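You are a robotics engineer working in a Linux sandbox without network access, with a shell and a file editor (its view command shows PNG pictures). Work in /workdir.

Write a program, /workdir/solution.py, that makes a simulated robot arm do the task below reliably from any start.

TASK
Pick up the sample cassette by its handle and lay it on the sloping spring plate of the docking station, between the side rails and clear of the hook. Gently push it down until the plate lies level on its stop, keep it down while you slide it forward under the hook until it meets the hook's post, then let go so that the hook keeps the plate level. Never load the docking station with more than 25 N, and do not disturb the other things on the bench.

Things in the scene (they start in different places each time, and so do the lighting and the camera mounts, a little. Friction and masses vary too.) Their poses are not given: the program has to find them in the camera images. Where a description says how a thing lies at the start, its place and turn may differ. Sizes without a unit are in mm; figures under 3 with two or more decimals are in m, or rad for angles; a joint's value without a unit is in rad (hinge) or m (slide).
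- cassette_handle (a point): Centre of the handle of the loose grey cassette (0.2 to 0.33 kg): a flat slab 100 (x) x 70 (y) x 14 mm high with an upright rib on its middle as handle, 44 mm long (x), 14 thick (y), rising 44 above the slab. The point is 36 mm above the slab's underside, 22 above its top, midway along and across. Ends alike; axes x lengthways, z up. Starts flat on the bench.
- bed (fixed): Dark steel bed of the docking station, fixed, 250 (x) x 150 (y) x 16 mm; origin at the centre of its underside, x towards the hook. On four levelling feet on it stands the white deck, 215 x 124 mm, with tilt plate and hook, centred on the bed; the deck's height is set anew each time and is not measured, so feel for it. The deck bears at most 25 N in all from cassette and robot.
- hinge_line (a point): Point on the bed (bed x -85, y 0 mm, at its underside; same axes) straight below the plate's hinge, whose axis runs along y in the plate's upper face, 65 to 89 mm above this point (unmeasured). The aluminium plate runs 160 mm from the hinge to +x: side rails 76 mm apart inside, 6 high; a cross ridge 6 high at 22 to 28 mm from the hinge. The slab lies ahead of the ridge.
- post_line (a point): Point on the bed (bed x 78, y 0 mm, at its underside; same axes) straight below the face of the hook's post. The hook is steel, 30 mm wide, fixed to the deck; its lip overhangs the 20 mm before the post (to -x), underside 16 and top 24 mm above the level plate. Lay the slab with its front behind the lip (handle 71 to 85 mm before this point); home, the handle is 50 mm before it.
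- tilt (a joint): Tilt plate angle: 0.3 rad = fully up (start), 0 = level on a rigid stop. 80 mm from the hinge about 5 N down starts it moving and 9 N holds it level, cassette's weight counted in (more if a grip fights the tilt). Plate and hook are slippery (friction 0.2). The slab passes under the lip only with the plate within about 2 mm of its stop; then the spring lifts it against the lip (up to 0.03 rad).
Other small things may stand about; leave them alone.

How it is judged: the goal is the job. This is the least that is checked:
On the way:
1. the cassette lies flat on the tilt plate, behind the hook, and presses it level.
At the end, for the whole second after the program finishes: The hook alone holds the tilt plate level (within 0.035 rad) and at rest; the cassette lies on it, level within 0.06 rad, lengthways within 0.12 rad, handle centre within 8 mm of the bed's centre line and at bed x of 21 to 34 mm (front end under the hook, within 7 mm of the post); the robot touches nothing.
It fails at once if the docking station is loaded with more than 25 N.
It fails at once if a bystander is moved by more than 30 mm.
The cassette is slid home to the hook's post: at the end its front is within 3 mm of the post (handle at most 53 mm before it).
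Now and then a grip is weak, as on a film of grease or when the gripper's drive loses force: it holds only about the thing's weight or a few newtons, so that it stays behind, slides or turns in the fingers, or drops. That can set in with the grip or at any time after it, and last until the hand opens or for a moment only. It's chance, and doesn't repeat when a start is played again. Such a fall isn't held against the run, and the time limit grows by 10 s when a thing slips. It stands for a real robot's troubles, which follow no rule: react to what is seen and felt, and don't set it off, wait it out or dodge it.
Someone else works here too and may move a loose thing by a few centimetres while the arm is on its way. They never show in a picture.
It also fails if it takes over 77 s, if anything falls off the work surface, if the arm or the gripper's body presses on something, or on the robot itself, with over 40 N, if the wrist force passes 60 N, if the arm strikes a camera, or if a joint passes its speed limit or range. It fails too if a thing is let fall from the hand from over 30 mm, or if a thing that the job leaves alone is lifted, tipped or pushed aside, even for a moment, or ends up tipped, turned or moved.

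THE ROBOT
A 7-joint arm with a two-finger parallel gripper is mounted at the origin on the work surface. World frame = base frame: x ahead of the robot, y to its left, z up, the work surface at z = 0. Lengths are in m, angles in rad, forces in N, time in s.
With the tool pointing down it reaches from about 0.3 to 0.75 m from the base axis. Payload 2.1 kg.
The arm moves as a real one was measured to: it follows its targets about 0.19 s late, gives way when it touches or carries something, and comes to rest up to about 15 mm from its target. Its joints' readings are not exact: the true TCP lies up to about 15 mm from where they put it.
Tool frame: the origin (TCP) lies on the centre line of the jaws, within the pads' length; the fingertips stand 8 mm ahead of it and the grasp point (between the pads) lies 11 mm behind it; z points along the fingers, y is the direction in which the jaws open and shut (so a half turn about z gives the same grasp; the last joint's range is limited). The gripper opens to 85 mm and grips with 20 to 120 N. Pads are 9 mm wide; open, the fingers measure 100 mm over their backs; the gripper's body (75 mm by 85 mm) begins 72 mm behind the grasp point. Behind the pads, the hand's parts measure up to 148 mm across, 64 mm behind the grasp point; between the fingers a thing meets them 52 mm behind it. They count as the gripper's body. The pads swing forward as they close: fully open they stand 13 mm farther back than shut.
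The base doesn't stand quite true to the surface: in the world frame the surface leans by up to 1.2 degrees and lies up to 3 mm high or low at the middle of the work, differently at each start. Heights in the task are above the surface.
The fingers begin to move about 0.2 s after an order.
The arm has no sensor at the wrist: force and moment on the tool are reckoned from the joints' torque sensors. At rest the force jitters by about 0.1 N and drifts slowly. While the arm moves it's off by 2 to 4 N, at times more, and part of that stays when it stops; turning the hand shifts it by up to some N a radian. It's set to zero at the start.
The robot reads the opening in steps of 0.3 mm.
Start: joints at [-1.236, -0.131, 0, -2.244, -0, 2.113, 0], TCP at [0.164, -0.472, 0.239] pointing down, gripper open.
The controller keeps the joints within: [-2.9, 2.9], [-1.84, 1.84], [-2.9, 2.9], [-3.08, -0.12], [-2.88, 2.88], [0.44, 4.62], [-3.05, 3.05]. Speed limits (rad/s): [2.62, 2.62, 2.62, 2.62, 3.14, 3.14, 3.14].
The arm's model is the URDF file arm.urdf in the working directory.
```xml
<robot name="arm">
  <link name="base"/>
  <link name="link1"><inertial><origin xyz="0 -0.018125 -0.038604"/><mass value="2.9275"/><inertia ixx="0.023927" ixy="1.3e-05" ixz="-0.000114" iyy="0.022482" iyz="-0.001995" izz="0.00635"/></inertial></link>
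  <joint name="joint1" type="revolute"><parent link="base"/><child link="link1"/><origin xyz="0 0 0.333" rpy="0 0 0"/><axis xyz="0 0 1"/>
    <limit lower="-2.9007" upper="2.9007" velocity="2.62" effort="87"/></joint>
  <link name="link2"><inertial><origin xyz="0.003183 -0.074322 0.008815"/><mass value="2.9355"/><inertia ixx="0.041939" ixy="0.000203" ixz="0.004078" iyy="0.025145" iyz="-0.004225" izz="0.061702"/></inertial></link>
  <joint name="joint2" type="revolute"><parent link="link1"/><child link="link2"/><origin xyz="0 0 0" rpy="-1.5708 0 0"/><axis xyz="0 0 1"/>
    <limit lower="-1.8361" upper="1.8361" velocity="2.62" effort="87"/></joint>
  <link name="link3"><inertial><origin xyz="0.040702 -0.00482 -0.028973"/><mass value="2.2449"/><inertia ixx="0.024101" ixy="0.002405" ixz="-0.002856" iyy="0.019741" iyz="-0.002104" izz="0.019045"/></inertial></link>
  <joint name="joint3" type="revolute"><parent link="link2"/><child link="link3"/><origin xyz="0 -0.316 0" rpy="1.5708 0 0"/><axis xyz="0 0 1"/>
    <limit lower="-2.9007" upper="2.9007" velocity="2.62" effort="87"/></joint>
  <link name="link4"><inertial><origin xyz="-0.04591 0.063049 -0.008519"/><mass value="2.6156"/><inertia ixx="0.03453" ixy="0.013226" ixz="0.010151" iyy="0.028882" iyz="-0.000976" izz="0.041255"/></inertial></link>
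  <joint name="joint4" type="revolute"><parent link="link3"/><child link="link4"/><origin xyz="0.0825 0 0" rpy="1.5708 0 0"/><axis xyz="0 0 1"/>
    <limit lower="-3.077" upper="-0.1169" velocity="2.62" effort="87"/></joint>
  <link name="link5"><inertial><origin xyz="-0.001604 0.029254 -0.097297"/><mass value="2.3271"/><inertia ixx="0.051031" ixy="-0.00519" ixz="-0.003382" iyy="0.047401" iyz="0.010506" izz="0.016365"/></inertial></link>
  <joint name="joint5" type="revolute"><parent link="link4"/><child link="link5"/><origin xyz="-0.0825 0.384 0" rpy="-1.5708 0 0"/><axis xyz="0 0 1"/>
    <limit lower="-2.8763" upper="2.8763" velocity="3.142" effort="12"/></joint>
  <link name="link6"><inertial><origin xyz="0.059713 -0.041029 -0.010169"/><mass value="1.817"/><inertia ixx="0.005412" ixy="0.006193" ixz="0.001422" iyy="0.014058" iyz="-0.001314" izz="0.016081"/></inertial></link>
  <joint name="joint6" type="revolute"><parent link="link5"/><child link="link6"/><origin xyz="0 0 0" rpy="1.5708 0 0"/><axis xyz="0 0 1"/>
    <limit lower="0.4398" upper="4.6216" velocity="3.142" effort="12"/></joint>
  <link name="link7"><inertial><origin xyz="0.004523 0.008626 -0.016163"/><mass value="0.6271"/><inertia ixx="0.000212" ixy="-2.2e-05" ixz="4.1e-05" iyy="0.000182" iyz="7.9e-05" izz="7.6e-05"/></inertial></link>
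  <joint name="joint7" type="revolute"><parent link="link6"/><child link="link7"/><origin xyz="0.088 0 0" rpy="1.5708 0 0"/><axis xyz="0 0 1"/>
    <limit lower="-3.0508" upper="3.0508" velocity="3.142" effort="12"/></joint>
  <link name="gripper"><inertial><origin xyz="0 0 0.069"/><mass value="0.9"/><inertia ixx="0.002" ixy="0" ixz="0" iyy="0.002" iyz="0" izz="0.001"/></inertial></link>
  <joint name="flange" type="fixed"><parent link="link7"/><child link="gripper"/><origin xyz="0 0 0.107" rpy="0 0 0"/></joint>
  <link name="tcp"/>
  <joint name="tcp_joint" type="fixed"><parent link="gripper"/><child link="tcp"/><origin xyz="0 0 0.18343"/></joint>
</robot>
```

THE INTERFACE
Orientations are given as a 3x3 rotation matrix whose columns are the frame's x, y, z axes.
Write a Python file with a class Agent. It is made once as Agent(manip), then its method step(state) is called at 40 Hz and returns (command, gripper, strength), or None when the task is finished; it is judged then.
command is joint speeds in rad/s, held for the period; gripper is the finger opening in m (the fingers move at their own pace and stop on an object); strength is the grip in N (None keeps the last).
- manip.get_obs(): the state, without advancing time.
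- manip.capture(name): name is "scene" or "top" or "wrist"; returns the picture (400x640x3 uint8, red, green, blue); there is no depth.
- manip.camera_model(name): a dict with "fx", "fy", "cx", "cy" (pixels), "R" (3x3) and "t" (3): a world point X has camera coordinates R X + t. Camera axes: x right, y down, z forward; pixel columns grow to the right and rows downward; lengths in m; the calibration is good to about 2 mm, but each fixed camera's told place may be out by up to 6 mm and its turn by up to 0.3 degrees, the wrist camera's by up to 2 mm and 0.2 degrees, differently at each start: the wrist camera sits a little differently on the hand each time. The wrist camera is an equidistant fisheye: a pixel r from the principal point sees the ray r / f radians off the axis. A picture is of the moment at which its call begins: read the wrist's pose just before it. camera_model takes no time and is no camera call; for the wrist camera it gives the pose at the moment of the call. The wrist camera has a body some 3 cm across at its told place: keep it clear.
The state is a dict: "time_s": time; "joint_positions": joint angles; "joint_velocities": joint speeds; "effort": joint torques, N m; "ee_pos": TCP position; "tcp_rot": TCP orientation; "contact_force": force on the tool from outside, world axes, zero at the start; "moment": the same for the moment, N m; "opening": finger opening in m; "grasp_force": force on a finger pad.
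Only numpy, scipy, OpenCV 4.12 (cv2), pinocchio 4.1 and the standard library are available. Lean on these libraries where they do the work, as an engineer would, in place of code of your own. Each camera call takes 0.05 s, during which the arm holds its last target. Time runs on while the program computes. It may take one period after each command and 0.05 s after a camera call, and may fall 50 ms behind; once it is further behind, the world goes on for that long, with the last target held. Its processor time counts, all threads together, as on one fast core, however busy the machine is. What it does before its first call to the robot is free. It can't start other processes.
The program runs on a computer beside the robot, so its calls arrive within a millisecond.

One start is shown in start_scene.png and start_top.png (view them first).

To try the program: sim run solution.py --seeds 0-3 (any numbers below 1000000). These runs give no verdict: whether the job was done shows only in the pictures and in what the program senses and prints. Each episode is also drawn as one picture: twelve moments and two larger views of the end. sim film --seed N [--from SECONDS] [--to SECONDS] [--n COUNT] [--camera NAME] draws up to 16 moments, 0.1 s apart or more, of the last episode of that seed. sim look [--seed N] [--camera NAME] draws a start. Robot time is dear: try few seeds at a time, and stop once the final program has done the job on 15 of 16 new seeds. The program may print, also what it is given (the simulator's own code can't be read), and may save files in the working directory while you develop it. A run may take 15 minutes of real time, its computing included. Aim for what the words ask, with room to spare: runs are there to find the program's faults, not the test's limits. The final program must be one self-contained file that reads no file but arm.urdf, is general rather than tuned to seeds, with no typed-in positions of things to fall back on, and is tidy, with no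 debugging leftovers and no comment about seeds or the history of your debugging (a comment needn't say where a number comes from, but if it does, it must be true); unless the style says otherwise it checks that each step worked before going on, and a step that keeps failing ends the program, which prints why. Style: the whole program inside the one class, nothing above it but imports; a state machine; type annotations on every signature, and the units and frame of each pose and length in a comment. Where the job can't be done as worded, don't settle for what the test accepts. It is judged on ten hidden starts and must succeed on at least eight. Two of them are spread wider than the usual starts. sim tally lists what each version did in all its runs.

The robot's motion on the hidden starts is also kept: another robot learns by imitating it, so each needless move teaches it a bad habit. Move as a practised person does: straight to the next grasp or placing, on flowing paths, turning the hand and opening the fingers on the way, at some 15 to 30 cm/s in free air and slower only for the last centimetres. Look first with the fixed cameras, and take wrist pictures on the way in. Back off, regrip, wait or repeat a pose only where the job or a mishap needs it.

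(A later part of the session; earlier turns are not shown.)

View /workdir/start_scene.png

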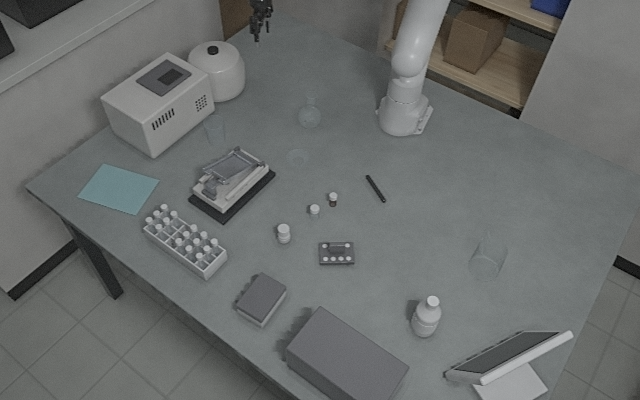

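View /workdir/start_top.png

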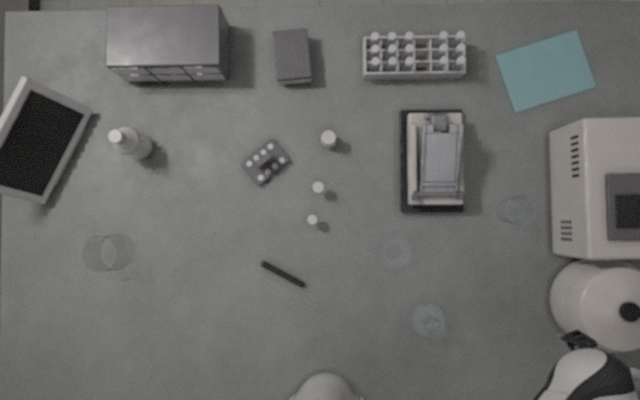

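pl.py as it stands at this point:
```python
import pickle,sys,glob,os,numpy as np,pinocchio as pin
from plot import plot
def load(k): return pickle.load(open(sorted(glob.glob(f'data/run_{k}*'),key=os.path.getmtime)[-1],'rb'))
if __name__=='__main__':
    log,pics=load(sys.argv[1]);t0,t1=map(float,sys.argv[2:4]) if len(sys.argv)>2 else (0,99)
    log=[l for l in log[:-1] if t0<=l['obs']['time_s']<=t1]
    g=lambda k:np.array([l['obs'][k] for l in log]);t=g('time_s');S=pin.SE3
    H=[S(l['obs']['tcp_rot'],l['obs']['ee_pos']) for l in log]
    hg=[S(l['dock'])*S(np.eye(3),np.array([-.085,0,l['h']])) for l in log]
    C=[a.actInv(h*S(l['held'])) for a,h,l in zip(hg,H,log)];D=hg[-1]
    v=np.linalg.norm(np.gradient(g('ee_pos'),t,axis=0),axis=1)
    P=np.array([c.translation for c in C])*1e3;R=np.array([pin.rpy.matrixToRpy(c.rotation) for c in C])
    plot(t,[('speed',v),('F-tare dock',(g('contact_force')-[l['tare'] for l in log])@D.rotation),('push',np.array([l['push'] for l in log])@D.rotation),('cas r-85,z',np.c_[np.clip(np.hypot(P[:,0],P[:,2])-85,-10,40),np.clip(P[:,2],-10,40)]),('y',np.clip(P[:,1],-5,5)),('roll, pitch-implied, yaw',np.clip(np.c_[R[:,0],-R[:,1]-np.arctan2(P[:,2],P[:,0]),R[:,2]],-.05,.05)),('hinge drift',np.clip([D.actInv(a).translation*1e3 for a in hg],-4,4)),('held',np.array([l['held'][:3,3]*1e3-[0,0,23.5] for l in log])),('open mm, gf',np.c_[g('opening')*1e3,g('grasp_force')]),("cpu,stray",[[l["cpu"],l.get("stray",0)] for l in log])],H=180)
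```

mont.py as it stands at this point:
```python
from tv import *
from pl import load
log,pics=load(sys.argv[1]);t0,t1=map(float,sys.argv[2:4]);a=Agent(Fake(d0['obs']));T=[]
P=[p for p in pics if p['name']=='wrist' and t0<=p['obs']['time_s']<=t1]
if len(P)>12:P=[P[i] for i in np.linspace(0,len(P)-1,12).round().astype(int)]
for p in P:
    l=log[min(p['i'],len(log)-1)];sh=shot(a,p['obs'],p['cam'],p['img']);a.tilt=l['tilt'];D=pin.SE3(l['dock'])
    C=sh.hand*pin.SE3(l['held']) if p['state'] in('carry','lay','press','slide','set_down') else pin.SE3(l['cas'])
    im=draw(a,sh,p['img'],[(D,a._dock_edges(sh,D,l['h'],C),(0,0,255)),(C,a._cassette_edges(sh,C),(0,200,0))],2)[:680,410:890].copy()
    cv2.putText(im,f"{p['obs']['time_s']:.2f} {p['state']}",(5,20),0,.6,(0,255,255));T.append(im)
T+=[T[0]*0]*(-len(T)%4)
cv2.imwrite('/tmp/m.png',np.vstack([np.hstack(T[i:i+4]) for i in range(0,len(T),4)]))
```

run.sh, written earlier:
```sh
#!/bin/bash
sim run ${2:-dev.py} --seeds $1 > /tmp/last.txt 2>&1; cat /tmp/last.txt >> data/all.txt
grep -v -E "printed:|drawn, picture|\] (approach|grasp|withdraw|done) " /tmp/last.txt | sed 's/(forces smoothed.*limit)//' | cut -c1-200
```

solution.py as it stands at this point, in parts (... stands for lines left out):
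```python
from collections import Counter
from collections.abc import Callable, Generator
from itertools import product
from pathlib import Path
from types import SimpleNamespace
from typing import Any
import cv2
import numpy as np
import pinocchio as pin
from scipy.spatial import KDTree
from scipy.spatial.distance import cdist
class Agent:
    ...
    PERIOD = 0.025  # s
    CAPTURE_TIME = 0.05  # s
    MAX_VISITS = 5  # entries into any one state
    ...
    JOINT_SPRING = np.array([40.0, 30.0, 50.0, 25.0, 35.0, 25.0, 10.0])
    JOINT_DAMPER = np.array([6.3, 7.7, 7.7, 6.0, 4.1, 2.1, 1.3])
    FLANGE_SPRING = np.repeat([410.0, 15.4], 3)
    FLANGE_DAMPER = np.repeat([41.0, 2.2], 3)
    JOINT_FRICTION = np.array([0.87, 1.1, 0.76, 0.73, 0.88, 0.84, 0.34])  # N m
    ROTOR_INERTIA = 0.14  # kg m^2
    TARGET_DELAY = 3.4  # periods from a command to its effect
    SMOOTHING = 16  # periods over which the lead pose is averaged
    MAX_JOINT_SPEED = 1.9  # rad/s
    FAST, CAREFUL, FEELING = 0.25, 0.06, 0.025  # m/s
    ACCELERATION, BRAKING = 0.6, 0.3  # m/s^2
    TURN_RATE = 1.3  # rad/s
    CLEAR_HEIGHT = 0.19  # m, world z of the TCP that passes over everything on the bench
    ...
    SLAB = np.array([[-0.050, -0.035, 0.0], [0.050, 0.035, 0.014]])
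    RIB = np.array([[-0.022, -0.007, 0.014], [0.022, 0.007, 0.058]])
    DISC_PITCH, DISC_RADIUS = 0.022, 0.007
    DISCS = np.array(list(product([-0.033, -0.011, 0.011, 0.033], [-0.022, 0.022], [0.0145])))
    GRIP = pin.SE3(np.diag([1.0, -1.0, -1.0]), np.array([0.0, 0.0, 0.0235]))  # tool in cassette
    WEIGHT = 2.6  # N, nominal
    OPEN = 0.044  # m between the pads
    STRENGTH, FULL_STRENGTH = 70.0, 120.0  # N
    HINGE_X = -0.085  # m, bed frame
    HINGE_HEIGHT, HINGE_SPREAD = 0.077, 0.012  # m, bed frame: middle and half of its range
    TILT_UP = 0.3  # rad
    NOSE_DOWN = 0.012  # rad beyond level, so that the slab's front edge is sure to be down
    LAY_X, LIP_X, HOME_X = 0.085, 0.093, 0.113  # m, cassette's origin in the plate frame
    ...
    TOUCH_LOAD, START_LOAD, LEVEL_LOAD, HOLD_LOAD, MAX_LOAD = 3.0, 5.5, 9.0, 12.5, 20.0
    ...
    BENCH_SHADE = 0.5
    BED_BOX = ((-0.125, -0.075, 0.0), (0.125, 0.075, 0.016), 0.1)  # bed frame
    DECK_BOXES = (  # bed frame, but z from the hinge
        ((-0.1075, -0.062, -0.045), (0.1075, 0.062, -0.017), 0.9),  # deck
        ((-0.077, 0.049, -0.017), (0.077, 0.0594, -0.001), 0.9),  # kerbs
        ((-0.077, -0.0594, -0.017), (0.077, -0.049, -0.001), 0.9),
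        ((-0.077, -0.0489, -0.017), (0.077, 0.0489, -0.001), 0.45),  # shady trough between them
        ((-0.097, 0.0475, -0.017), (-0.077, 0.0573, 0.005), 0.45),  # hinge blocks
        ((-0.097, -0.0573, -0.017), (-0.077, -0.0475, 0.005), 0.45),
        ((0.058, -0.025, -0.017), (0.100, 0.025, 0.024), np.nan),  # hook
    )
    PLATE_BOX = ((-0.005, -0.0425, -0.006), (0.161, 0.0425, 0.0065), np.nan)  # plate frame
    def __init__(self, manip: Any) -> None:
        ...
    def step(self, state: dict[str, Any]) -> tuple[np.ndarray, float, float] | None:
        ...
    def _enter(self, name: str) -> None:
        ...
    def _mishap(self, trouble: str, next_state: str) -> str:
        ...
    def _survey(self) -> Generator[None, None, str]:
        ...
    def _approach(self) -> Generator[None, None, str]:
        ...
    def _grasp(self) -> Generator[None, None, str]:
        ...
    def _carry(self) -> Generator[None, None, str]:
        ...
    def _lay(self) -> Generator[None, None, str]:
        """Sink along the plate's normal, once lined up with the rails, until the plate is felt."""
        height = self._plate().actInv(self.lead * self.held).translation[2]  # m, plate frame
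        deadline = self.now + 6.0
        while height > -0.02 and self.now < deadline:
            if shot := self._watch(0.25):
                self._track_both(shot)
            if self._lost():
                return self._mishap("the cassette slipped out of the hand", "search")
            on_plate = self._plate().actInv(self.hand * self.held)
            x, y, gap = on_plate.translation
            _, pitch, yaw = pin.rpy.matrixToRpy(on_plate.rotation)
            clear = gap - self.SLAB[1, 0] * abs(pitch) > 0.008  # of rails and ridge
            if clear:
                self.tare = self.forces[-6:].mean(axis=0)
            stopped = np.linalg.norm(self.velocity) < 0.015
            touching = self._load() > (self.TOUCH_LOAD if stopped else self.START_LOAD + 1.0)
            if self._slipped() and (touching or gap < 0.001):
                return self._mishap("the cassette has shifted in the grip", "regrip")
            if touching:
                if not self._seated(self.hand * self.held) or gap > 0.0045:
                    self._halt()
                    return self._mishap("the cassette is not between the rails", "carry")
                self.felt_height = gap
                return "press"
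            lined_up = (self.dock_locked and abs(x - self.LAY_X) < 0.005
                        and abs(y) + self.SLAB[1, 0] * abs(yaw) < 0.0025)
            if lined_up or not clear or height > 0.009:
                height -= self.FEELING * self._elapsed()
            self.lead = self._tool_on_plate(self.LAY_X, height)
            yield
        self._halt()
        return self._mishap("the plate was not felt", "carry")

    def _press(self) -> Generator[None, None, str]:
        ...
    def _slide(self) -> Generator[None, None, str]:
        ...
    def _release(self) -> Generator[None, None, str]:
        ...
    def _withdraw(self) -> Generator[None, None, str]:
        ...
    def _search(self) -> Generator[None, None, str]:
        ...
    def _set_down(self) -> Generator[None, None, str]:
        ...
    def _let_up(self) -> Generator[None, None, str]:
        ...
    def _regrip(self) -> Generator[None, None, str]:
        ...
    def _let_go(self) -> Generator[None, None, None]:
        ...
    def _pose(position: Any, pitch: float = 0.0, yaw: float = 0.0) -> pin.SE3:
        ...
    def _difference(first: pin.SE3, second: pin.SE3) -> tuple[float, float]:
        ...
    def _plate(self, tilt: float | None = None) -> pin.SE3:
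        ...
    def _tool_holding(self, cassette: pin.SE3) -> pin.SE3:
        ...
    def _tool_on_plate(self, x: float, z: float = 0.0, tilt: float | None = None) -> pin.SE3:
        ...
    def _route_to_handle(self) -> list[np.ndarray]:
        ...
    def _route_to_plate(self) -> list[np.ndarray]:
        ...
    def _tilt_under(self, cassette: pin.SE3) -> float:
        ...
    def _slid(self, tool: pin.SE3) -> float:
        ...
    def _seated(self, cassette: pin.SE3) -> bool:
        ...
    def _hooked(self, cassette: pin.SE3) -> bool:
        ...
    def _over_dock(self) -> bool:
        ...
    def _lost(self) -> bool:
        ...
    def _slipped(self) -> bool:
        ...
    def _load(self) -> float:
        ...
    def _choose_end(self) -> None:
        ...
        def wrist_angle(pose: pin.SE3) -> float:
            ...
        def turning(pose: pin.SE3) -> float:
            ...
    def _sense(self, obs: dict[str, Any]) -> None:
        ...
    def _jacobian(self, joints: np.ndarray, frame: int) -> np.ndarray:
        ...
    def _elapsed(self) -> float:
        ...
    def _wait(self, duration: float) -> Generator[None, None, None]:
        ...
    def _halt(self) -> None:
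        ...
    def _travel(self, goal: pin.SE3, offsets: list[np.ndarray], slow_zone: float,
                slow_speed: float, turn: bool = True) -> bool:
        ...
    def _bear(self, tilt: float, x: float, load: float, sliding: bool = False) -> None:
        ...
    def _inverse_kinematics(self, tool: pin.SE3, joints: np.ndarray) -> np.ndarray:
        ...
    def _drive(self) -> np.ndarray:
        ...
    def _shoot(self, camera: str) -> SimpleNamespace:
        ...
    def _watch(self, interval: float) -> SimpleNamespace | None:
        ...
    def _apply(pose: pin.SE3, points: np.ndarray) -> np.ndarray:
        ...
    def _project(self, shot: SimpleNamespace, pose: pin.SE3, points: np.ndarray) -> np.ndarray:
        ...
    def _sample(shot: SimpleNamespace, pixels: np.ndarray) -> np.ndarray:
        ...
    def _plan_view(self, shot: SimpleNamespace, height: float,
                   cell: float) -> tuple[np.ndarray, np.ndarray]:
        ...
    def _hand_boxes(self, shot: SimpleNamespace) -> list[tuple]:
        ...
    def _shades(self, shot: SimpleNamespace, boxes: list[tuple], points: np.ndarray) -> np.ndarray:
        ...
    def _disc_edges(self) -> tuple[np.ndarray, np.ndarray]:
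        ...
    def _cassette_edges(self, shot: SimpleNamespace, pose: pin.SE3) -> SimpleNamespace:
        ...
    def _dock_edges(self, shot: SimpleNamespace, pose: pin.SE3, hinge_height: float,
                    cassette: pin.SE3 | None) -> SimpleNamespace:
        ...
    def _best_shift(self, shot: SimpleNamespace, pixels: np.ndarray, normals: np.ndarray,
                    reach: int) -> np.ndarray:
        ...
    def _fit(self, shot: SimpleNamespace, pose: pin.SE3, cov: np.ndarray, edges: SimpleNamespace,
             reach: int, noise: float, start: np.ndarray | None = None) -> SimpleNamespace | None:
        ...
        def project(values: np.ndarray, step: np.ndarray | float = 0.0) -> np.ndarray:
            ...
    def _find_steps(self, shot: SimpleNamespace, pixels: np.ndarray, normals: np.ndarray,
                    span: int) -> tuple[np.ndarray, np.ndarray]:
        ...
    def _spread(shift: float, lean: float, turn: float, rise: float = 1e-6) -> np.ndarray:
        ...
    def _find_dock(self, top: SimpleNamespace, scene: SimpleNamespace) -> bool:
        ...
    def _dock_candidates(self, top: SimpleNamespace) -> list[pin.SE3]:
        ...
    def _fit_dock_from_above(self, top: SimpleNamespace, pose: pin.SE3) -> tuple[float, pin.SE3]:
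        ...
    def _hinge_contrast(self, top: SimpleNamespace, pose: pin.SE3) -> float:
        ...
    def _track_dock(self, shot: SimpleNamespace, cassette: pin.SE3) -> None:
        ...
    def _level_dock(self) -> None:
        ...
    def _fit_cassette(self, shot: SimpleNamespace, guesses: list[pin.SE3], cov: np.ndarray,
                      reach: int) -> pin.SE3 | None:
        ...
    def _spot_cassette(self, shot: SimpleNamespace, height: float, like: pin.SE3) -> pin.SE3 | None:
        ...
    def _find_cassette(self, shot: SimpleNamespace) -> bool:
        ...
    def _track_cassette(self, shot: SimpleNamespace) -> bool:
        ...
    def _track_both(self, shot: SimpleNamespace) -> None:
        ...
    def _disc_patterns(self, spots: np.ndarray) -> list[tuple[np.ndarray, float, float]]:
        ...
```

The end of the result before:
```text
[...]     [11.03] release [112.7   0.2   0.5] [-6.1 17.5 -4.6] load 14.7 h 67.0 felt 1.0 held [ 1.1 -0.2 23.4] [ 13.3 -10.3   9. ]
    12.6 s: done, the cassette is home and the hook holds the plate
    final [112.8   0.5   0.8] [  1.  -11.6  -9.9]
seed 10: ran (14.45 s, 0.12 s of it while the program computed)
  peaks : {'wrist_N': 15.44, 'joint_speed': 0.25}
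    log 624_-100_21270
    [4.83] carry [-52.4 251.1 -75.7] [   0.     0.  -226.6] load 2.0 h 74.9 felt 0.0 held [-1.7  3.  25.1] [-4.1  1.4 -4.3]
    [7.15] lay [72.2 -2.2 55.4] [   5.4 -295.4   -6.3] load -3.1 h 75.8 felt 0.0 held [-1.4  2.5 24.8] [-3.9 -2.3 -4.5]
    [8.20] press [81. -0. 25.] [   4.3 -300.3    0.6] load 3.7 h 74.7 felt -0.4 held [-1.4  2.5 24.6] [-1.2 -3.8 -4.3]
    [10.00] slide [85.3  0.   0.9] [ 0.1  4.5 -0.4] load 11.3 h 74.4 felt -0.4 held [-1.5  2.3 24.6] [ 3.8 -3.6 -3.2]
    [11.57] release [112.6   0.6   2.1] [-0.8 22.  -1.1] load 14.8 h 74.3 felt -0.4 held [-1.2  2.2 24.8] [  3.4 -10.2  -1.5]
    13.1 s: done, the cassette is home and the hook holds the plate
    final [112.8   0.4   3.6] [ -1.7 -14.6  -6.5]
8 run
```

```bash
cd /workdir; python3 pl.py 564; cp /tmp/z.png /tmp/z2.png; python3 mont.py 556 2.3 4.8; python3 - <<'E'
from pl import *
log,pics=load('556');np.set_printoptions(precision=3,suppress=True)
for l in log[90:170:3]: print(round(l['obs']['time_s'],2),l['state'],l['obs']['ee_pos'],l['lead'][:3,3],l['cas'][:3,3],np.arctan2(l['cas'][1,0],l['cas'][0,0]).round(2))
E
```

View /tmp/z2.png

View /tmp/m.png

```text
2.42 approach [ 0.428 -0.075  0.202] [ 0.465 -0.018  0.196] [0.559 0.125 0.   ] -0.53
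2.55 approach [ 0.446 -0.049  0.199] [0.485 0.007 0.195] [0.564 0.118 0.004] -0.52
2.62 approach [ 0.456 -0.033  0.198] [0.496 0.021 0.195] [0.564 0.118 0.004] -0.52
2.75 approach [ 0.473 -0.008  0.196] [0.516 0.045 0.193] [0.566 0.118 0.005] -0.52
2.83 approach [0.485 0.006 0.195] [0.524 0.056 0.18 ] [0.566 0.118 0.005] -0.52
2.95 approach [0.505 0.029 0.194] [0.536 0.075 0.159] [0.567 0.119 0.005] -0.52
3.02 approach [0.516 0.043 0.191] [0.544 0.086 0.146] [0.567 0.119 0.005] -0.52
3.1 approach [0.527 0.056 0.183] [0.557 0.105 0.125] [0.568 0.119 0.004] -0.52
3.23 approach [0.538 0.075 0.159] [0.564 0.116 0.112] [0.568 0.119 0.004] -0.52
3.3 approach [0.544 0.085 0.144] [0.567 0.12  0.098] [0.568 0.119 0.004] -0.52
3.42 approach [0.556 0.104 0.123] [0.575 0.135 0.082] [0.576 0.134 0.005] -0.52
3.5 approach [0.563 0.114 0.111] [0.575 0.135 0.069] [0.576 0.134 0.005] -0.52
3.62 approach [0.571 0.127 0.092] [0.576 0.135 0.052] [0.576 0.135 0.006] -0.52
3.7 approach [0.575 0.132 0.081] [0.576 0.135 0.045] [0.576 0.135 0.006] -0.52
3.83 approach [0.576 0.135 0.063] [0.575 0.135 0.036] [0.576 0.135 0.006] -0.52
3.9 approach [0.576 0.135 0.053] [0.575 0.136 0.031] [0.576 0.135 0.006] -0.52
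3.98 approach [0.576 0.134 0.045] [0.575 0.136 0.029] [0.575 0.136 0.006] -0.51
4.1 approach [0.575 0.133 0.035] [0.575 0.136 0.029] [0.575 0.136 0.006] -0.51
4.17 approach [0.576 0.133 0.032] [0.575 0.137 0.03 ] [0.575 0.137 0.006] -0.52
4.3 grasp [0.576 0.135 0.029] [0.575 0.137 0.03 ] [0.575 0.137 0.006] -0.52
4.38 grasp [0.575 0.135 0.028] [0.575 0.137 0.03 ] [0.575 0.137 0.006] -0.52
4.45 grasp [0.574 0.135 0.029] [0.575 0.137 0.03 ] [0.575 0.137 0.006] -0.52
4.53 grasp [0.575 0.135 0.029] [0.575 0.137 0.03 ] [0.575 0.137 0.006] -0.52
4.6 grasp [0.575 0.135 0.029] [0.575 0.137 0.03 ] [0.575 0.137 0.006] -0.52
4.67 carry [0.575 0.135 0.03 ] [0.575 0.135 0.036] [0.573 0.134 0.006] -0.52
4.85 carry [0.575 0.135 0.03 ] [0.575 0.135 0.051] [0.573 0.134 0.006] -0.52
4.92 carry [0.575 0.135 0.03 ] [0.575 0.135 0.064] [0.573 0.134 0.006] -0.52
```

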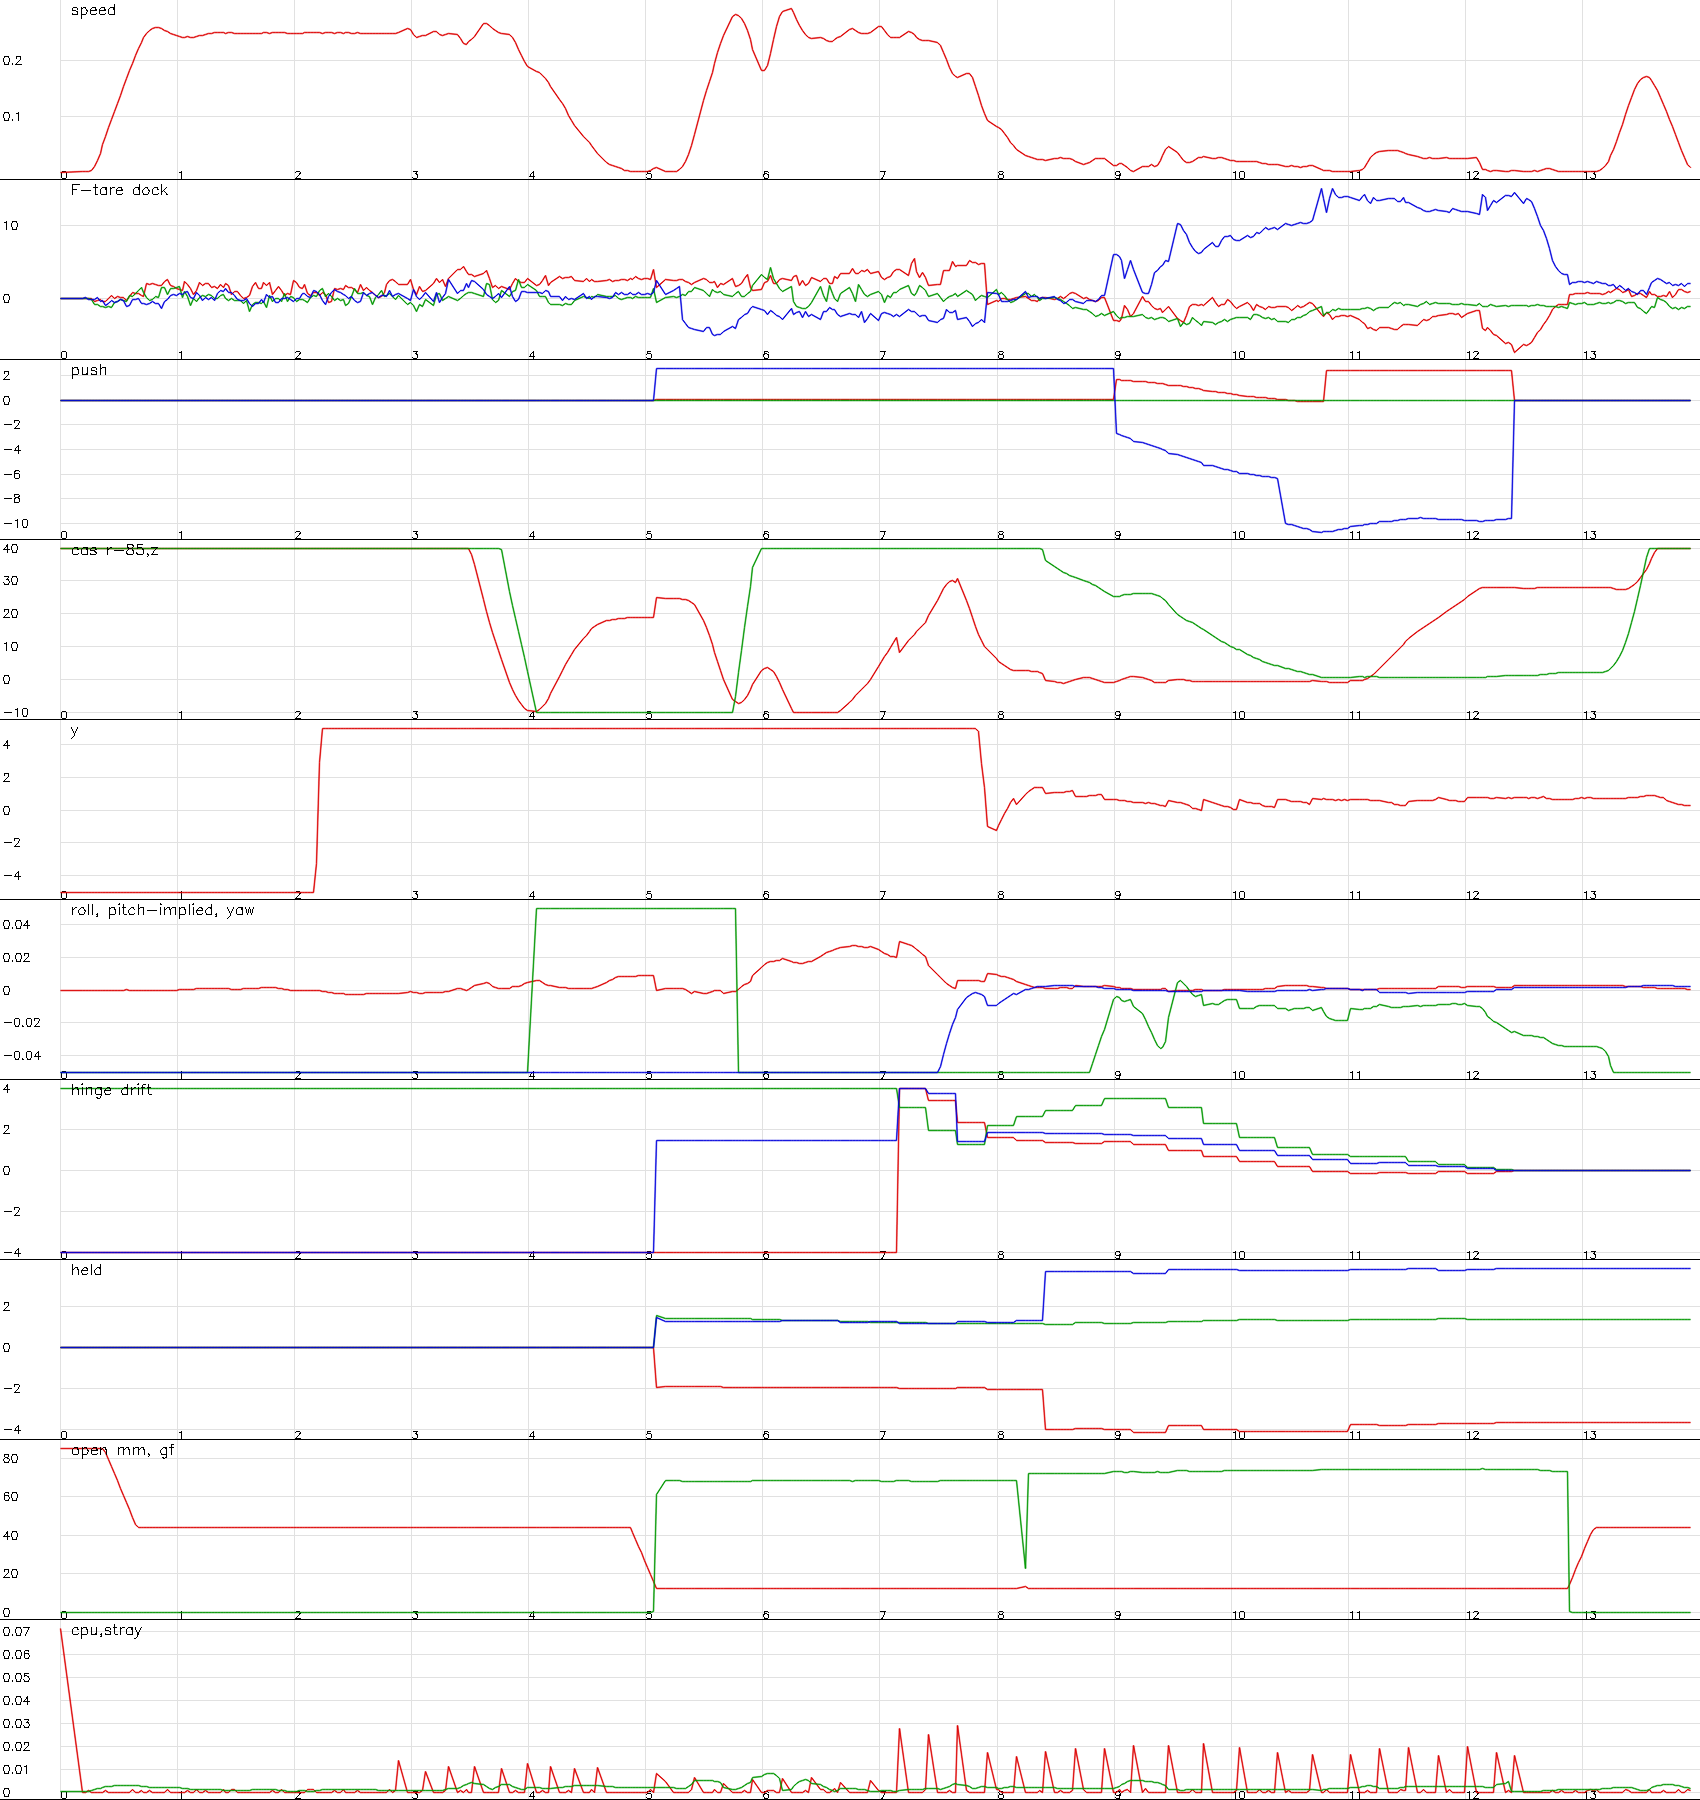

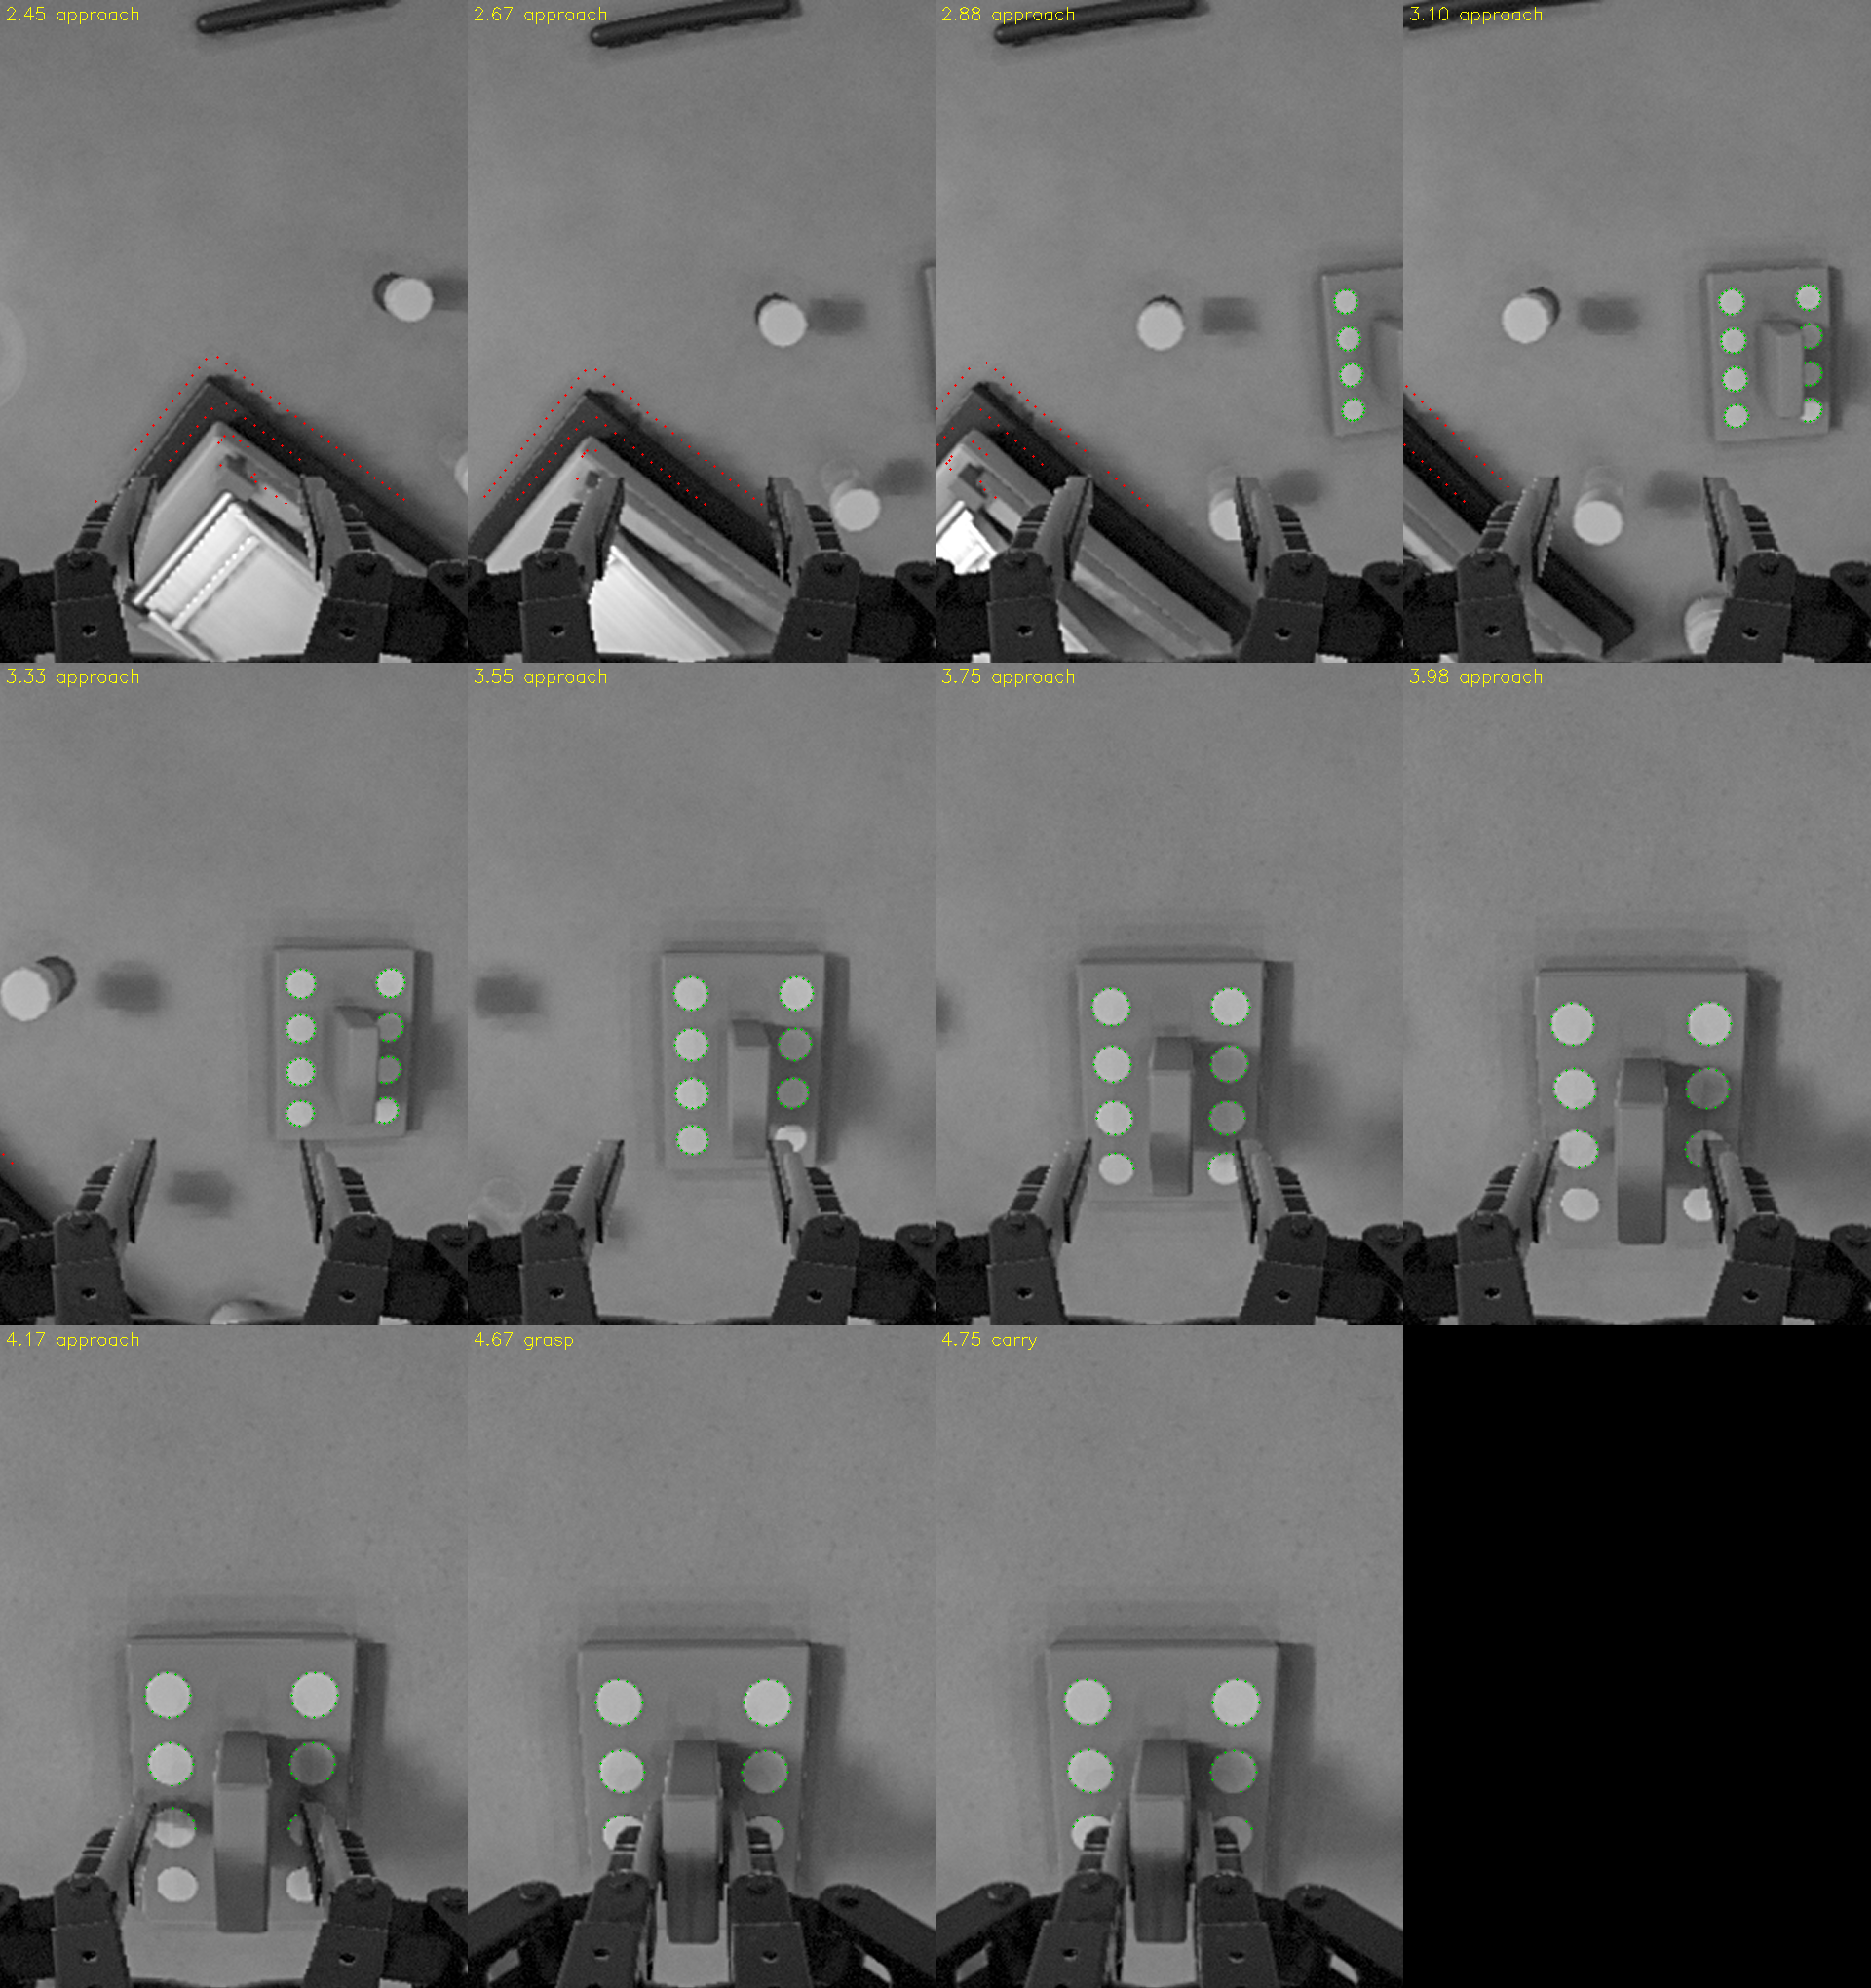

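```bash
cd /workdir; python3 - <<'E'
s=open('solution.py').read()
def rep(a,b):
    global s
    assert s.count(a)==1,(s.count(a),a); s=s.replace(a,b)
rep('''            if touching:
                if not self._seated(self.hand * self.held) or gap > 0.0045:
                    self._halt()
''','''            if touching:
                self._halt()
                if not self._seated(self.hand * self.held) or gap > 0.0045:
''')
open('solution.py','w').write(s)
E
cat > mk.py <<'E'
import sys
name,state,after,dur,fake=sys.argv[1:6]
open(f'inj_{name}.py','w').write(open('dev.py').read()+f'''
Base=Agent
class Agent(Base):
    t0=None;over=False;ent=None
    def on(s): return s.t0 is not None and not s.over
    def _sense(s,o):
        if s.on() and {fake}: o=dict(o,grasp_force=70.,opening=.0123)
        super()._sense(o)
    def step(s,st):
        r=super().step(st)
        if r is None: return r
        if s.state=="{state}" and s.ent is None: s.ent=s.now
        if s.t0 is None and s.ent is not None and s.now-s.ent>={after}: s.t0=s.now;print('INJECT',round(s.now,2))
        if s.on() and (s.now-s.t0>{dur} or r[1]>0): s.over=True
        return (r[0],0.0155,r[2]) if s.on() else r
''')
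E
python3 mk.py stay carry 0 0.9 1; python3 mk.py mid carry 1.3 0.3 1; python3 mk.py part carry 0.5 0.05 1; python3 mk.py dock carry 2.45 0.4 1
./run.sh 11 inj_stay.py; ./run.sh 12 inj_mid.py; ./run.sh 13 inj_part.py; ./run.sh 14 inj_dock.py
```

```text
seed 11: ran (17.39 s, 0.12 s of it while the program computed)
  peaks : {'wrist_N': 15.55, 'joint_speed': 0.31}
    log 523_-145_21356
    [4.42] carry [-96.5 251.3 -75. ] [   0.    0. -219.] load 5.5 h 78.2 felt 0.0 held [-1.9  1.3 24.6] [-4.9  5.  -8.7]
    INJECT 4.42
    5.0 s: the cassette slides in the grip -> set_down
    [4.99] set_down [-95.3 250.9 -59.2] [  -8.2   -9.6 -216.2] load -1.7 h 78.2 felt 0.0 held [-3.5  2.1 69.2] [-14.1  -2.2  -5. ]
    [5.54] regrip [-96.4 249.6 -81.6] [ -11.8   -0.1 -216.9] load -0.3 h 78.2 felt 0.0 held [-2.9  4.  89.3] [-22.   -5.3  -2. ]
    [7.69] carry [-97.4 250.6 -74.8] [  -4.1    1.3 -219.1] load 3.2 h 78.2 felt 0.0 held [-2.9  0.8 24.5] [ 0.5 11.  -3.8]
    [10.09] lay [72.3 -2.  57.9] [  -0.9 -290.9   -8.1] load -0.6 h 77.6 felt 0.0 held [-2.9  0.6 24.5] [-2.  12.6 -6. ]
    [11.14] press [80.2 -0.2 24.8] [   0.2 -301.8    0.6] load 4.4 h 78.0 felt 0.7 held [-3.   0.6 24.5] [-1.5 15.  -5.7]
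    [12.94] slide [84.9  1.5 -0.1] [4.4 8.6 2.5] load 10.3 h 78.1 felt 0.7 held [-2.8  0.8 24.4] [-3.6  4.4 -6.3]
    [14.52] release [112.9   1.    0.4] [-2.4 15.7  1.2] load 15.6 h 78.4 felt 0.7 held [-2.6  0.8 24.5] [ -9.9   2.1 -10. ]
    16.0 s: done, the cassette is home and the hook holds the plate
    final [112.9   0.6   1.7] [ -6.3 -11.   -0.3]
1 run
seed 12: ran (17.98 s, 0.13 s of it while the program computed)
  peaks : {'wrist_N': 14.63, 'joint_speed': 0.57}
    log 537_187_21405
    [4.02] carry [ 210.7 -309.1  -87.6] [  -0.     0.  1183.2] load 2.0 h 78.7 felt 0.0 held [ 1.1  0.8 25.4] [1.2 6.6 2.2]
    INJECT 5.34
    5.9 s: the cassette slipped out of the hand -> search
    [5.94] search [109.4 -71.3 105.5] [ -27.8 -241.2  265.2] load 0.4 h 78.5 felt 0.0 held [ 1.3  1.5 24.9] [ 2.8 10.3  2.3]
    [8.77] carry [ 134.3 -153.3  -78.3] [ 11.7  -4.4 187.5] load 1.8 h 78.5 felt 0.0 held [-0.7  1.5 24.7] [ 4.3  4.2 -0.3]
    [10.67] lay [69.6 -0.8 56.6] [  -1.6 -304.5    5.8] load -1.1 h 80.1 felt 0.0 held [-0.4  1.4 24.3] [ 5.6 -0.2 -0.6]
    [11.69] press [80.  -0.7 24.8] [  -0.5 -298.    -1.1] load 3.5 h 81.6 felt 1.3 held [-0.5  1.4 24.3] [ 6.1  3.1 -0.2]
    [13.49] slide [85.1  0.1 -0.4] [-0.2 -0.9 -2.3] load 11.4 h 81.7 felt 1.3 held [-0.1  1.4 24.4] [ 6.  -7.9  0.6]
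    [15.07] release [112.1   0.5   0.4] [ 1.5 17.5 -3. ] load 14.3 h 81.5 felt 1.3 held [-0.1  1.2 24.2] [ 10.5 -10.4   1.6]
    16.6 s: done, the cassette is home and the hook holds the plate
    final [112.4   0.2   0.5] [-10.1 -13.6  -7.3]
1 run
seed 13: ran (17.17 s, 0.12 s of it while the program computed)
  peaks : {'wrist_N': 15.32, 'joint_speed': 0.46}; upsets: ['cassette was moved 32 mm at 2.4 s']
    log 480_174_21436
    [4.47] carry [ 317.4 -235.2  -88.5] [   0.     0.  -963.9] load 1.7 h 83.7 felt 0.0 held [-1.8  0.5 24.3] [-4.2  4.9 -1.1]
    INJECT 4.97
    5.2 s: the cassette slides in the grip -> set_down
    [5.19] set_down [ 318.9 -237.1   11.1] [   3.6   -3.4 -965.7] load -1.3 h 83.7 felt 0.0 held [-1.8  0.2 24. ] [-2.7  5.3 -1.3]
    5.3 s: the cassette slipped out of the hand -> search
    [5.32] search [ 317.4 -234.7   25.1] [   4.8   -2.6 -953.2] load -0.1 h 83.7 felt 0.0 held [-2.   0.5 38.1] [-7.5 10.9 -2.8]
    [7.49] carry [ 307.5 -225.8  -88.2] [   -1.9     2.1 -1070.6] load 0.7 h 83.7 felt 0.0 held [-1.2  0.5 24.5] [-5.2  2.5 -0.6]
    [9.89] lay [70.4 -2.2 61. ] [  -0.7 -297.3    2.2] load -1.1 h 83.8 felt 0.0 held [-1.2  0.1 24.3] [-1.9  6.9 -0. ]
    [10.97] press [81.9 -0.7 25.3] [   0.5 -300.4   -0.1] load 4.3 h 83.6 felt -0.1 held [-1.2  0.1 24.3] [-2.1  6.2 -0.3]
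    [12.79] slide [86.4 -0.5  0.3] [-4.9  7.6 -3. ] load 13.8 h 84.1 felt -0.1 held [-1.3  0.2 24.3] [-5.8  5.9  0.1]
    [14.29] release [112.9  -0.1   0.5] [-7.1 13.1 -3.3] load 14.4 h 84.2 felt -0.1 held [-0.8  0.1 24.4] [-6.9 -4.4 -3.7]
    15.8 s: done, the cassette is home and the hook holds the plate
    final [112.9  -0.1   2.6] [-3.3 -7.2 -3.7]
1 run
seed 14: ran (16.86 s, 0.13 s of it while the program computed)
  peaks : {'wrist_N': 14.72, 'joint_speed': 0.43}
    log 531_91_21465
    [3.70] carry [  47.2 -258.6  -73.7] [    0.      0.  -1896.2] load 1.2 h 68.9 felt 0.0 held [-2.4  1.1 24.9] [-8.4  7.4 -0.8]
    INJECT 6.15
    [6.35] lay [68.3  0.4 56.7] [   0.  -291.4    2.8] load -1.9 h 67.6 felt 0.0 held [-2.2  1.  24.7] [-10.3  -2.3   0.4]
    6.5 s: the cassette has shifted in the grip -> regrip
    [6.53] regrip [70.1 -1.5 19.6] [   2.1 -179.7   -0.3] load 0.6 h 67.7 felt 0.0 held [-17.7   0.5  51.6] [ -8.1 119.   -0.2]
    [8.65] carry [39.6 -2.2 17.4] [   2.4 -207.5    8.8] load 3.0 h 67.7 felt 0.0 held [-0.3  0.7 23.3] [ 0.8 -0.6  5.1]
    [9.57] lay [72.2  0.3 63.3] [   1.4 -308.7   -0.5] load -1.6 h 67.0 felt 0.0 held [-0.   0.7 23.1] [-1.7 -1.9  2.2]
    [10.62] press [81.4  0.1 25.2] [   2.  -300.3   -1.2] load 5.6 h 67.1 felt -0.1 held [-0.   0.7 23. ] [-1.2 -3.4  2.6]
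    [12.43] slide [85.7  0.1 -0.5] [-1.9  8.1 -1.1] load 12.3 h 67.2 felt -0.1 held [-0.1  0.5 23.1] [ 1.4 -1.1  4.8]
    [13.97] release [113.3   0.1   0.6] [-2.3 11.7 -0.6] load 14.6 h 67.1 felt -0.1 held [ 0.2  0.5 23.1] [  2.7 -11.1   8.8]
    15.5 s: done, the cassette is home and the hook holds the plate
    final [113.2   0.5   2.3] [-2.  -2.8 -5.1]
1 run
```

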